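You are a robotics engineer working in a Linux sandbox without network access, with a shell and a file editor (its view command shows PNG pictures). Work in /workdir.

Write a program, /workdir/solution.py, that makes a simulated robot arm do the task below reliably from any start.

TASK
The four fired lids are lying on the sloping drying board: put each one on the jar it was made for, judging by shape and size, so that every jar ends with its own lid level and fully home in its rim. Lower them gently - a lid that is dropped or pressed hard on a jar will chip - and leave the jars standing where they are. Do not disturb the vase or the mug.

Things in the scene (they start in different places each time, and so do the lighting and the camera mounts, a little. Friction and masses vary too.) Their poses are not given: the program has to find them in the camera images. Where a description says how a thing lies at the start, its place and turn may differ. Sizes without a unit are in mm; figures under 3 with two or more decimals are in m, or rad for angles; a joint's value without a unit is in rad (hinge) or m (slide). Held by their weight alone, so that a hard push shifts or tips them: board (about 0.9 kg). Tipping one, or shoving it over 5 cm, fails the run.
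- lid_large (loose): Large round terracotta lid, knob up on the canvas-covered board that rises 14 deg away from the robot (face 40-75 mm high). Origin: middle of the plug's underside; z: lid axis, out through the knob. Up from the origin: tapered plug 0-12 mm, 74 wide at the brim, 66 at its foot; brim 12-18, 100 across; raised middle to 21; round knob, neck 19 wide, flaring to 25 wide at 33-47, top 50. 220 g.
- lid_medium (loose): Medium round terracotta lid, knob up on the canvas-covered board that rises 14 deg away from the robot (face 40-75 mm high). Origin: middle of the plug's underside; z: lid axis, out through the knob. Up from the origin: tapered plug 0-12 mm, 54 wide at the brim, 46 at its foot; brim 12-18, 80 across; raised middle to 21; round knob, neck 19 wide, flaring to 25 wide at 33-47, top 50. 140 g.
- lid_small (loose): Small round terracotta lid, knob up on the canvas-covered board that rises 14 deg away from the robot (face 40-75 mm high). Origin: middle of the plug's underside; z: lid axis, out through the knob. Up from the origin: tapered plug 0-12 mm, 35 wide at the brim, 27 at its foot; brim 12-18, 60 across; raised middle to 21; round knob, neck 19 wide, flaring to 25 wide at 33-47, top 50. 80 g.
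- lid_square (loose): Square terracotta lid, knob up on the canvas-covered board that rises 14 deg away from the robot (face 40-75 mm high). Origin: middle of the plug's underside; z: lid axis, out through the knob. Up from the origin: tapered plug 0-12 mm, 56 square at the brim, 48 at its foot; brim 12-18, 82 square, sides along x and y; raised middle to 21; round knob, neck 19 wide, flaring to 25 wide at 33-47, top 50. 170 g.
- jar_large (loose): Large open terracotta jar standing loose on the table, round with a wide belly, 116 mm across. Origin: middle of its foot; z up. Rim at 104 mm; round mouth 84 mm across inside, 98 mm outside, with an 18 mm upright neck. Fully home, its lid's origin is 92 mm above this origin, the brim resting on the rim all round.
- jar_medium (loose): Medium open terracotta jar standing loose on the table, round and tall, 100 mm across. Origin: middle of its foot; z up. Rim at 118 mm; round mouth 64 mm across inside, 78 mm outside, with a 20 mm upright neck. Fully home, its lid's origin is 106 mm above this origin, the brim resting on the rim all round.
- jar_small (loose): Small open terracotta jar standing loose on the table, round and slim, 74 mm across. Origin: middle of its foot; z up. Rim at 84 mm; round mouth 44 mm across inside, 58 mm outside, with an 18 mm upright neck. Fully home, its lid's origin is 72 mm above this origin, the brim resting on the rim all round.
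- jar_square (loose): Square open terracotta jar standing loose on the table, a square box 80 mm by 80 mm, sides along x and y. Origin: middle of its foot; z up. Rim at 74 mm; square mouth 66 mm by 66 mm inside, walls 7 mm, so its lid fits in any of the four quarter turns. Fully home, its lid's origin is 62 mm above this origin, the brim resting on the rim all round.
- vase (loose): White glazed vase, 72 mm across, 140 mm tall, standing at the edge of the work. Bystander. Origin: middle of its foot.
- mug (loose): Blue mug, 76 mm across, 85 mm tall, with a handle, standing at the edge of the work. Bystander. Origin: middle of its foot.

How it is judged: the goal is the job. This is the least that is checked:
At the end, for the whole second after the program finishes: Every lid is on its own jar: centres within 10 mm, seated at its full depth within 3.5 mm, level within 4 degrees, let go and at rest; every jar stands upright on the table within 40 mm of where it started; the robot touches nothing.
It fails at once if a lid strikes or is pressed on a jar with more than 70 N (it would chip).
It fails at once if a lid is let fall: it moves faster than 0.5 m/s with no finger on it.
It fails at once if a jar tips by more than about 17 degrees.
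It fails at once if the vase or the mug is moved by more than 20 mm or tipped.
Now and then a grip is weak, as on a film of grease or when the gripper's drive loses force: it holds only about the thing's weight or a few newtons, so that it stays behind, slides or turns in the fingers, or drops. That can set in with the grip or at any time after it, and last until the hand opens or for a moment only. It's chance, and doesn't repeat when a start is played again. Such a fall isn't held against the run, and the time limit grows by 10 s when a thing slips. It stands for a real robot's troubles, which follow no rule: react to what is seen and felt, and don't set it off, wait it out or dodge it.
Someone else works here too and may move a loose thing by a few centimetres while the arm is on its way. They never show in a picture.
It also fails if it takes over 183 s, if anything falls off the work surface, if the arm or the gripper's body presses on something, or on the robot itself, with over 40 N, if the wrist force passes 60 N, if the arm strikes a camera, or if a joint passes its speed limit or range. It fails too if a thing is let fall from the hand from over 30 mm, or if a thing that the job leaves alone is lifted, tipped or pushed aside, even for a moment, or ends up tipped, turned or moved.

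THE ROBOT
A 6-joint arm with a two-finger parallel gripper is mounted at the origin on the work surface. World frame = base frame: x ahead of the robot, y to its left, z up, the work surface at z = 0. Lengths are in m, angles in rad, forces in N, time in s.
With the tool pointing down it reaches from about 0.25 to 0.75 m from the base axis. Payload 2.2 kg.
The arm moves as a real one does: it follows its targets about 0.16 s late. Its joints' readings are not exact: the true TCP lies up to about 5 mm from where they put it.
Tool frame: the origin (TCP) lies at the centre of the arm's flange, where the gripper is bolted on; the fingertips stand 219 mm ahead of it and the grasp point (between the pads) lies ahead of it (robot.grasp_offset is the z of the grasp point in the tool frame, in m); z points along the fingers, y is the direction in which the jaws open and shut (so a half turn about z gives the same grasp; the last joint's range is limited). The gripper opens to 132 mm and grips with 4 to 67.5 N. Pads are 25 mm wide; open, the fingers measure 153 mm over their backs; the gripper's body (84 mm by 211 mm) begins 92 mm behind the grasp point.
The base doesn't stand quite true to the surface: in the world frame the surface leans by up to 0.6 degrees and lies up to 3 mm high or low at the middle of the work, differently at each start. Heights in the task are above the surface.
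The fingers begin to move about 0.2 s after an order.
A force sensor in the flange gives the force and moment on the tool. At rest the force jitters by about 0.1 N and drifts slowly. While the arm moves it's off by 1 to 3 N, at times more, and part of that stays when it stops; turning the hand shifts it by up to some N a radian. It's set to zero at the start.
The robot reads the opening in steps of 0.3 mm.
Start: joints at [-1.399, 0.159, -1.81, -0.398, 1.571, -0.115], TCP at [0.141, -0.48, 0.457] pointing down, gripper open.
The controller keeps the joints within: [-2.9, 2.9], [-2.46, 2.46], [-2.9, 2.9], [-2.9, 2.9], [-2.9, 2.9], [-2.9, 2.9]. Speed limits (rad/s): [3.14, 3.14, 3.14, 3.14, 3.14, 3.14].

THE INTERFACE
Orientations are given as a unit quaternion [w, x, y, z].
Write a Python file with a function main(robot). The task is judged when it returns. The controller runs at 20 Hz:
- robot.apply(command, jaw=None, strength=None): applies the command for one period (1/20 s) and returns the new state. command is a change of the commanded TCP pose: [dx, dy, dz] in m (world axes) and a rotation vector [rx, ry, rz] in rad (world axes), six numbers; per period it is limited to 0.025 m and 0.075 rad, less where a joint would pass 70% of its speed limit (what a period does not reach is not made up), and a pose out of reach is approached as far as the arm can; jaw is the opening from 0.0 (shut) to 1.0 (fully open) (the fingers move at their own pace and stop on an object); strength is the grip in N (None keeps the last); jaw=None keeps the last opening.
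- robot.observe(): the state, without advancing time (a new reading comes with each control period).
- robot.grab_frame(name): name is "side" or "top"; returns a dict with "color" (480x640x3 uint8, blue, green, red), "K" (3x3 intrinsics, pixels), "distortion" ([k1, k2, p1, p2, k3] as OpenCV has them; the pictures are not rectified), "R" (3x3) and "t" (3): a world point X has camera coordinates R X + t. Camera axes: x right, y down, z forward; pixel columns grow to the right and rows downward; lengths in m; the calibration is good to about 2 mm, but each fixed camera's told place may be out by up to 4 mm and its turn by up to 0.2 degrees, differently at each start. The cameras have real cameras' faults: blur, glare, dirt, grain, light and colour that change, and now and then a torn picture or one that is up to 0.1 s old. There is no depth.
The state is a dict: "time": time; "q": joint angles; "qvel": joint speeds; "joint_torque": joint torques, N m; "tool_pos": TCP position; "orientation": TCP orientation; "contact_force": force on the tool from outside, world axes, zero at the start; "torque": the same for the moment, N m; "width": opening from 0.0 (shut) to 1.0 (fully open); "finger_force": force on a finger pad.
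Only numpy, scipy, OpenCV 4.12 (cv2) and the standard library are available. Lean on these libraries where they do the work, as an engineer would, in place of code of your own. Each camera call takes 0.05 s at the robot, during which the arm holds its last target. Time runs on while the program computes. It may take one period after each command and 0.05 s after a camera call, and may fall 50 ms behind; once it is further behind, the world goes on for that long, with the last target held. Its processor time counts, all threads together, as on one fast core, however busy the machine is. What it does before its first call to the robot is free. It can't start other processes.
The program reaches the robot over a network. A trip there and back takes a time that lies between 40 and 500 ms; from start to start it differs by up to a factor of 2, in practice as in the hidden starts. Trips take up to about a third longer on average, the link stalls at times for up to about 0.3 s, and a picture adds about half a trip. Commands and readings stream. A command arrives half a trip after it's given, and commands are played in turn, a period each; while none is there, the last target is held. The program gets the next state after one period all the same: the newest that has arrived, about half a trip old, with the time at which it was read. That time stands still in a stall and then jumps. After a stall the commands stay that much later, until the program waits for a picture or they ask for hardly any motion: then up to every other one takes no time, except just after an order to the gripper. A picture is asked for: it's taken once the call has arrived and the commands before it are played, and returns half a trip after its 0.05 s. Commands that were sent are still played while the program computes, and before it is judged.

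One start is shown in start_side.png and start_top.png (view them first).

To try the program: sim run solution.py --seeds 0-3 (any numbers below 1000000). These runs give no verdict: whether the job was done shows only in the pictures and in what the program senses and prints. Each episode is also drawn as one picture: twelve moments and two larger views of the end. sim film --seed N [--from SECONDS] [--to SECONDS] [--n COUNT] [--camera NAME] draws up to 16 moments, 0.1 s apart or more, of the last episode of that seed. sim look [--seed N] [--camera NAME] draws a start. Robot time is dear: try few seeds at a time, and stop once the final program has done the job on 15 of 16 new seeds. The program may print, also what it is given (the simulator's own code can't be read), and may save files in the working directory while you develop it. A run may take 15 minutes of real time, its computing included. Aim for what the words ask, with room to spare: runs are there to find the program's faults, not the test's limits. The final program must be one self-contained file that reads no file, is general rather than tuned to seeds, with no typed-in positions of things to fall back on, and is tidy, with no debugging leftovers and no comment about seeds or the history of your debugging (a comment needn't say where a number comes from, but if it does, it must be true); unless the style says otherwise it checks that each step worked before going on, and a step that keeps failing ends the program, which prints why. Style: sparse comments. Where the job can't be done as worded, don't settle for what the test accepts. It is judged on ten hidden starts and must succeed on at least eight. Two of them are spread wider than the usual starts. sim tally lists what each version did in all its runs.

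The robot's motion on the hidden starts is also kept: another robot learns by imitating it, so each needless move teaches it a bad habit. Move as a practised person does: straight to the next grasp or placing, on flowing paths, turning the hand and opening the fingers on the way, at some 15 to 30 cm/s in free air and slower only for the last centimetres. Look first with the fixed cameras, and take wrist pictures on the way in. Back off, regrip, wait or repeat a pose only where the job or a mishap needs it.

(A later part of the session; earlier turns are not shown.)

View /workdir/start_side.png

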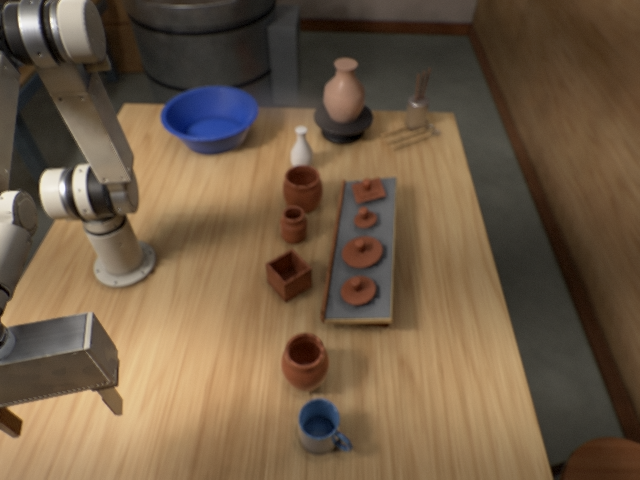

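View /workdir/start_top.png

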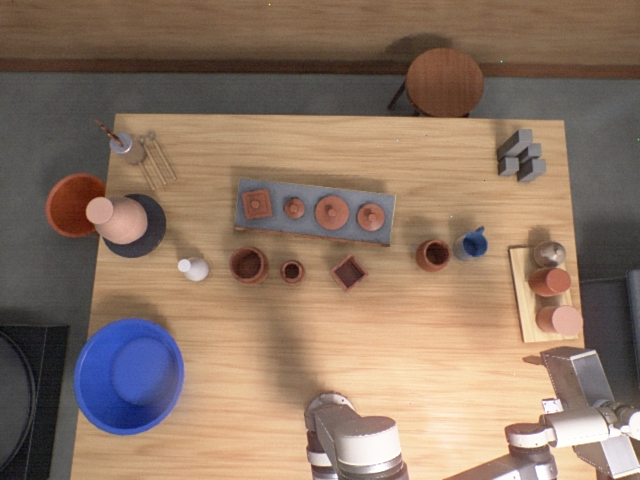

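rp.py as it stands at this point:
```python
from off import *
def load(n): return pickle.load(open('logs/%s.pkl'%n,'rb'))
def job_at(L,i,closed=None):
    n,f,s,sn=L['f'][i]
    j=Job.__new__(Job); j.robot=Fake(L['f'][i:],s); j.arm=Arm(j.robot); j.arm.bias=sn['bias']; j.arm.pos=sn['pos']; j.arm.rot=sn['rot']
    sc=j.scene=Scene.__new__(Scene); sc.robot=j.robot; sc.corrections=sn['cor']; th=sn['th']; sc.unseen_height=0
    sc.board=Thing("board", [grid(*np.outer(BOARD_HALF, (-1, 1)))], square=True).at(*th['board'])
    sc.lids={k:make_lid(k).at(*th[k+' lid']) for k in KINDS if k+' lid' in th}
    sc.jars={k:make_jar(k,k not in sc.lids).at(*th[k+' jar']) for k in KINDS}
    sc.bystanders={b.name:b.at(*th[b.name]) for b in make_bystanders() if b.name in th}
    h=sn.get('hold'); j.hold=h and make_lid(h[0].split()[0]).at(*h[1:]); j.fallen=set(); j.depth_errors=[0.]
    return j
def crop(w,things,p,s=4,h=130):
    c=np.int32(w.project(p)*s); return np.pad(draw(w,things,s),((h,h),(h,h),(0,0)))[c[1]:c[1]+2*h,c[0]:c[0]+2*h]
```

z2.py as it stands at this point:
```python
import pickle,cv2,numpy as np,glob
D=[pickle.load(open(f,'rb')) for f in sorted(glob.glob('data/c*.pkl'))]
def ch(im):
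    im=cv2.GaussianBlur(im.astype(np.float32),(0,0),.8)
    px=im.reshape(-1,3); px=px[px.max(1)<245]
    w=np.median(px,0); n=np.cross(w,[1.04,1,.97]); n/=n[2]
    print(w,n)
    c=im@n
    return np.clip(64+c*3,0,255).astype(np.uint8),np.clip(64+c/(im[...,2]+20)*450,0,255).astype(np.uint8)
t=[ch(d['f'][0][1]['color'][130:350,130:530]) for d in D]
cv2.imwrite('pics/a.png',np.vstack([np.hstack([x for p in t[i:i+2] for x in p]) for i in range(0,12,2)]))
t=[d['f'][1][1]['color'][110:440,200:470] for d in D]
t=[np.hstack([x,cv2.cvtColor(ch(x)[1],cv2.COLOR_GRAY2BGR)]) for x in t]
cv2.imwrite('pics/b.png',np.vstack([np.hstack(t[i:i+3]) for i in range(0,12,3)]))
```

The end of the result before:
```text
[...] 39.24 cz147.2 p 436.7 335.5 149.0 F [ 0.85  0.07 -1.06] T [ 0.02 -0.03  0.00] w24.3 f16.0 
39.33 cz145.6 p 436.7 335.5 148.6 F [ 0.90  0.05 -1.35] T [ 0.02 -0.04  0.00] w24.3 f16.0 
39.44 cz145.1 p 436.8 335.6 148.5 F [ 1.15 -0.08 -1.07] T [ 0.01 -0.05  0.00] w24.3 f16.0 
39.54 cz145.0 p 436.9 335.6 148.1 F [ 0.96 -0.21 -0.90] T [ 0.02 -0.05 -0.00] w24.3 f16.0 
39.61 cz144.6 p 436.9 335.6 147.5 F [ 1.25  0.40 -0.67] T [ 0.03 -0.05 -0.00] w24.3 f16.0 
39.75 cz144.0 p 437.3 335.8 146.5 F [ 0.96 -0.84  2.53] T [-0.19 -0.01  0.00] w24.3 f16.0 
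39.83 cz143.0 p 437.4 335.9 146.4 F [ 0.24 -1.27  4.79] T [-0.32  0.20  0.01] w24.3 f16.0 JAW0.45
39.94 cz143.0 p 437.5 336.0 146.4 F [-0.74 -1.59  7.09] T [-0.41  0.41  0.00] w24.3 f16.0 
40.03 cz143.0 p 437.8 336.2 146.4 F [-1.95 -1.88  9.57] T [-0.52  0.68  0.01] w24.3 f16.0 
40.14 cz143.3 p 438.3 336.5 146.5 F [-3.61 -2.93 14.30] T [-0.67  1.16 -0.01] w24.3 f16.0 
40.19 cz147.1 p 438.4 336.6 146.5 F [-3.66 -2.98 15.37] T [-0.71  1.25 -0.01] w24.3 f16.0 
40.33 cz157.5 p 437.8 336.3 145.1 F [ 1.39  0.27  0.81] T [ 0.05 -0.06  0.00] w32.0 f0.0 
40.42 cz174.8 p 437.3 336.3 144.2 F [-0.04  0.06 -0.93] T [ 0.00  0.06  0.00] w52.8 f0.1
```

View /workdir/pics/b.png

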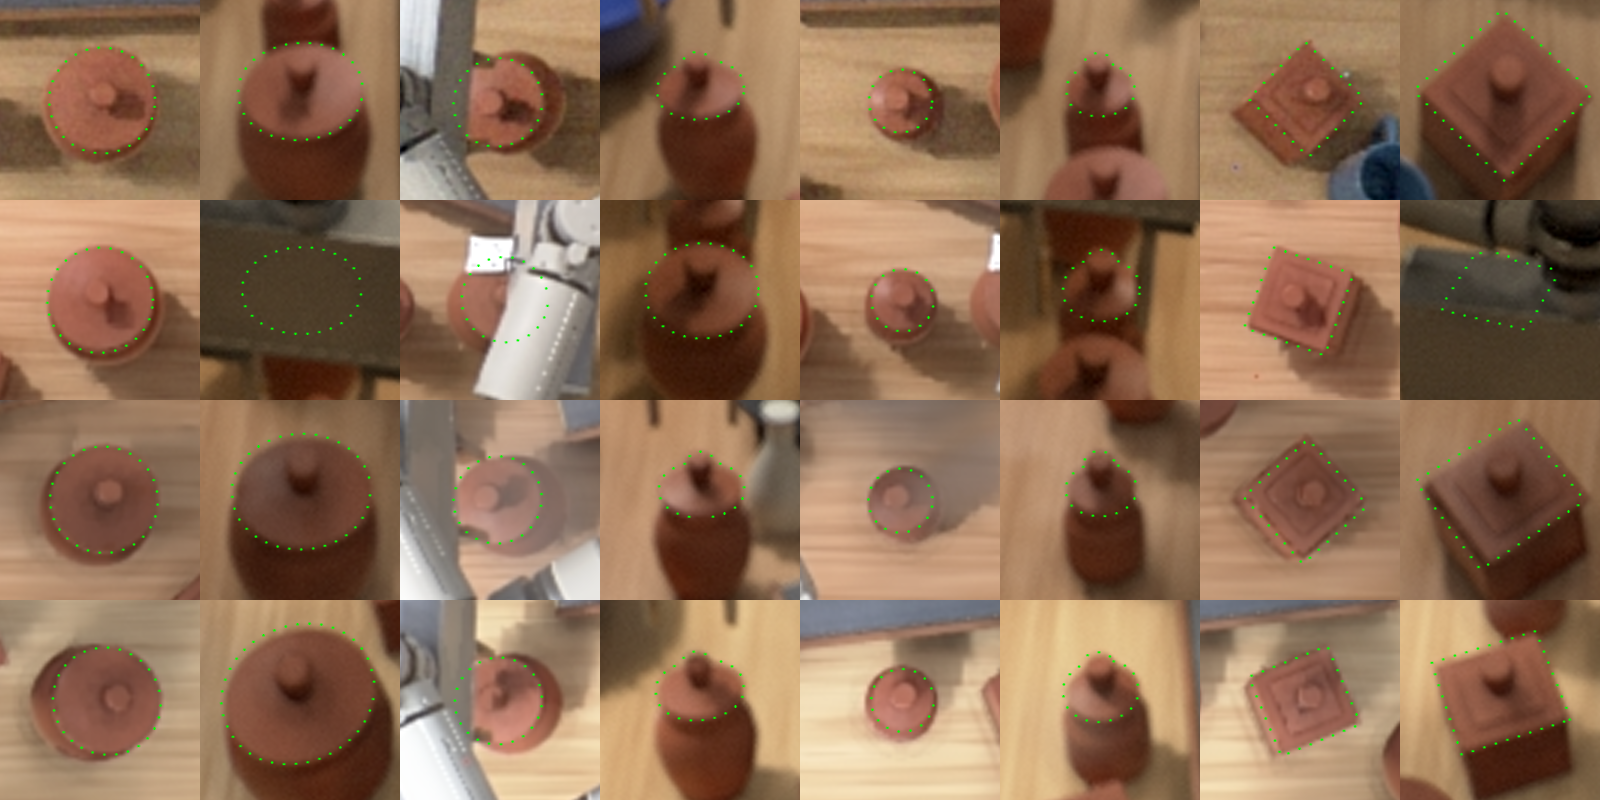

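```bash
cd /workdir; cat > hv.py <<'E'
from rp import *
out=[]
for n in sys.argv[1:]:
    L=load(n)
    for i,f in enumerate(L['f']):
        if not(f[3] and f[3].get('hold')) or f[0]!='side': continue
        j=job_at(L,i); v=j.look('side'); s=j.scene; a=j.arm; k=j.hold.name.split()[0]
        lid=j.held(a.sensed()[0],a.rot); s.lids[k]=lid; jaws=a.rot[:,1]; m=s.matcher(lid,v)
        P=lid.pos + grid(span(0.008), np.arange(-0.02, 0.01, 0.004))[:, :2] @ [jaws, Z]
        txt='%s.%-2d %-6s'%(n,i,k)
        for ring in (lid.ring,None):
            l=lid.at(lid.pos); l.ring=ring
            sc,se=m.search(l,P,[l.rot],l.twists([jaws,Z]))[0]; d=(se.pos-l.pos)*1e3
            txt+=' | %.2f>%.2f/%.2f x%5.1f z%5.1f r%5.1f'%(m.score(l),sc,m.in_sight(l),d@jaws,d[2],np.degrees(rotvec(se.rot@l.rot.T)[2]))
        jar=s.jars[k]; m=s.matcher(jar,v); r=m.fit(jar)
        print(txt,'| jar %.2f>%.2f/%.2f'%(m.score(jar),m.score(r),m.in_sight(jar)),(r.pos-jar.pos)[:2]*1e3,(a.sensed()[0]-a.pos)*1e3)
        out.append(cv2.putText(crop(v[0],[lid],lid.pos,3,120).copy(),'%s.%d'%(n,i),(3,15),0,.5,(255,255,255)))
while len(out)%6: out.append(out[0]*0)
cv2.imwrite('pics/b.png',np.vstack([np.hstack(out[i:i+6]) for i in range(0,len(out),6)]))
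E
python3 hv.py 1 2 3 4
```

View /workdir/pics/b.png

```text
1.4  square | 0.27>0.68/0.55 x -4.1 z  8.2 r  1.0 | 0.15>0.41/0.14 x  0.6 z 12.1 r  0.7 | jar 0.69>0.65/0.49 [ 0.53 -0.84] [-0.12  3.16  0.7 ]
1.5  square | 0.34>0.62/0.55 x -2.8 z  1.6 r  1.0 | 0.34>0.37/0.14 x  1.0 z  5.3 r  0.4 | jar 0.71>0.64/0.38 [ 0.07 -1.33] [0.13 0.07 1.04]
1.8  large  | 0.52>0.61/0.82 x -2.7 z -1.1 r  0.0 | 0.64>0.78/0.38 x -2.9 z -0.3 r  0.0 | jar 0.71>0.71/0.58 [ 0.37 -1.82] [ 1.14 -1.11  1.17]
1.11 small  | 0.29>0.38/0.57 x -5.5 z  7.0 r  0.0 | 0.29>0.52/0.35 x -5.5 z  7.2 r  0.0 | jar 0.64>0.64/0.50 [-0.19  0.21] [ 1.64 -0.08  1.34]
1.12 small  | 0.44>0.43/0.57 x -1.8 z  1.3 r  0.0 | 0.51>0.57/0.35 x -1.5 z  2.3 r  0.0 | jar 0.65>0.66/0.50 [-0.21  0.41] [ 0.25 -0.41  0.97]
1.15 medium | 0.48>0.55/0.70 x -1.7 z -1.9 r  0.0 | 0.70>0.74/0.44 x -1.8 z -1.5 r  0.0 | jar 0.68>0.68/0.69 [ 0.44 -0.4 ] [ 1.73 -1.22  3.36]
2.4  square | 0.41>0.41/0.76 x -1.4 z -0.1 r -0.4 | 0.40>0.44/0.47 x -4.6 z  0.7 r  2.4 | jar 0.54>0.54/0.59 [-0.19  0.7 ] [ 1.24 -1.24  2.54]
2.7  large  | 0.44>0.63/0.81 x -2.6 z -3.7 r  0.0 | 0.56>0.58/0.24 x -3.4 z -1.2 r  0.0 | jar 0.62>0.63/0.57 [-0.94 -1.56] [ 0.58 -1.46  1.  ]
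2.10 small  | 0.09>0.10/0.58 x -2.2 z  2.0 r  0.0 | 0.05>0.02/0.15 x -3.6 z-26.5 r  0.0 | jar 0.66>0.69/0.48 [0.36 2.2 ] [ 1.49 -0.46  1.59]
2.11 small  | 0.05>0.13/0.58 x -3.3 z -1.2 r  0.0 | -0.01>0.07/0.15 x -4.7 z -3.6 r  0.0 | jar 0.66>0.68/0.46 [0.7  1.72] [ 0.11 -0.43  1.  ]
2.14 medium | 0.32>0.43/0.73 x -2.5 z -1.2 r  0.0 | 0.35>0.46/0.30 x -3.3 z  0.7 r  0.0 | jar 0.62>0.58/0.59 [ 0.63 -1.66] [ 0.69 -0.92  1.05]
3.4  square | 0.05>0.57/0.77 x -8.3 z  9.6 r  0.9 | 0.01>0.49/0.38 x -7.3 z 12.6 r -0.9 | jar 0.64>0.63/0.50 [-0.61  0.05] [2.22 0.8  2.74]
3.5  square | 0.34>0.59/0.75 x -3.9 z  0.5 r  0.8 | 0.35>0.49/0.37 x -2.5 z  3.8 r -0.3 | jar 0.65>0.64/0.50 [-0.6  -0.09] [ 0.15 -0.05  0.52]
3.8  large  | 0.38>0.57/0.87 x -2.9 z  6.6 r  0.0 | 0.37>0.57/0.48 x -2.4 z  7.5 r  0.0 | jar 0.75>0.69/0.56 [ 0.57 -1.16] [0.98 1.5  2.06]
3.11 small  | 0.32>0.38/0.57 x -5.9 z  3.7 r  0.0 | 0.28>0.40/0.30 x -5.6 z  7.1 r  0.0 | jar 0.69>0.66/0.72 [ 0.38 -1.28] [ 0.65 -0.21  0.38]
3.12 small  | 0.42>0.44/0.52 x -2.7 z  1.3 r  0.0 | 0.43>0.56/0.26 x -1.9 z  4.3 r  0.0 | jar 0.70>0.67/0.72 [ 0.3  -1.36] [ 0.06 -0.08  0.35]
3.15 medium | 0.36>0.50/0.80 x -7.2 z  3.2 r  0.0 | 0.27>0.52/0.48 x -6.6 z  4.5 r  0.0 | jar 0.69>0.69/0.70 [ 0.19 -0.29] [ 0.56 -1.36 -0.34]
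3.16 medium | 0.50>0.45/0.80 x -5.5 z -4.6 r  0.0 | 0.48>0.41/0.52 x -3.5 z -4.6 r  0.0 | jar 0.70>0.69/0.72 [ 0.1  -0.58] [ 0.01 -0.1   0.31]
4.4  large  | 0.24>0.62/0.66 x -7.1 z  5.2 r  0.0 | 0.07>0.39/0.26 x -7.4 z  8.7 r  0.0 | jar 0.80>0.77/0.51 [ 0.36 -0.63] [1.05 0.36 0.71]
4.5  large  | 0.57>0.63/0.66 x -1.1 z -2.0 r  0.0 | 0.60>0.73/0.25 x -1.4 z  0.8 r  0.0 | jar 0.80>0.79/0.51 [ 0.06 -0.55] [-0.   -0.46  0.91]
4.8  small  | 0.36>0.48/0.64 x -5.6 z  4.1 r  0.0 | 0.42>0.53/0.32 x -5.3 z  5.4 r  0.0 | jar 0.74>0.72/0.62 [-0.09 -1.04] [ 0.41 -0.69  0.51]
4.9  small  | 0.49>0.48/0.64 x -1.1 z -0.1 r  0.0 | 0.65>0.66/0.32 x -0.4 z -0.2 r  0.0 | jar 0.75>0.74/0.62 [-0.29 -0.77] [-0.02 -0.48  0.9 ]
4.12 square | 0.01>0.58/0.83 x -7.3 z  7.7 r  1.4 | 0.07>0.66/0.30 x -6.6 z 11.6 r  1.5 | jar 0.64>0.65/0.51 [-0.22  0.22] [ 1.5  -0.38  3.23]
4.13 square | 0.35>0.55/0.85 x -3.6 z  0.0 r  0.1 | 0.49>0.69/0.32 x -3.9 z -1.4 r -0.8 | jar 0.64>0.65/0.45 [0.13 0.23] [ 0.24 -0.42  1.06]
4.16 medium | 0.58>0.56/0.68 x -3.0 z  3.1 r  0.0 | 0.61>0.68/0.39 x -3.1 z  4.0 r  0.0 | jar 0.70>0.73/0.70 [-0.12  1.18] [ 1.02 -0.77  3.74]
```

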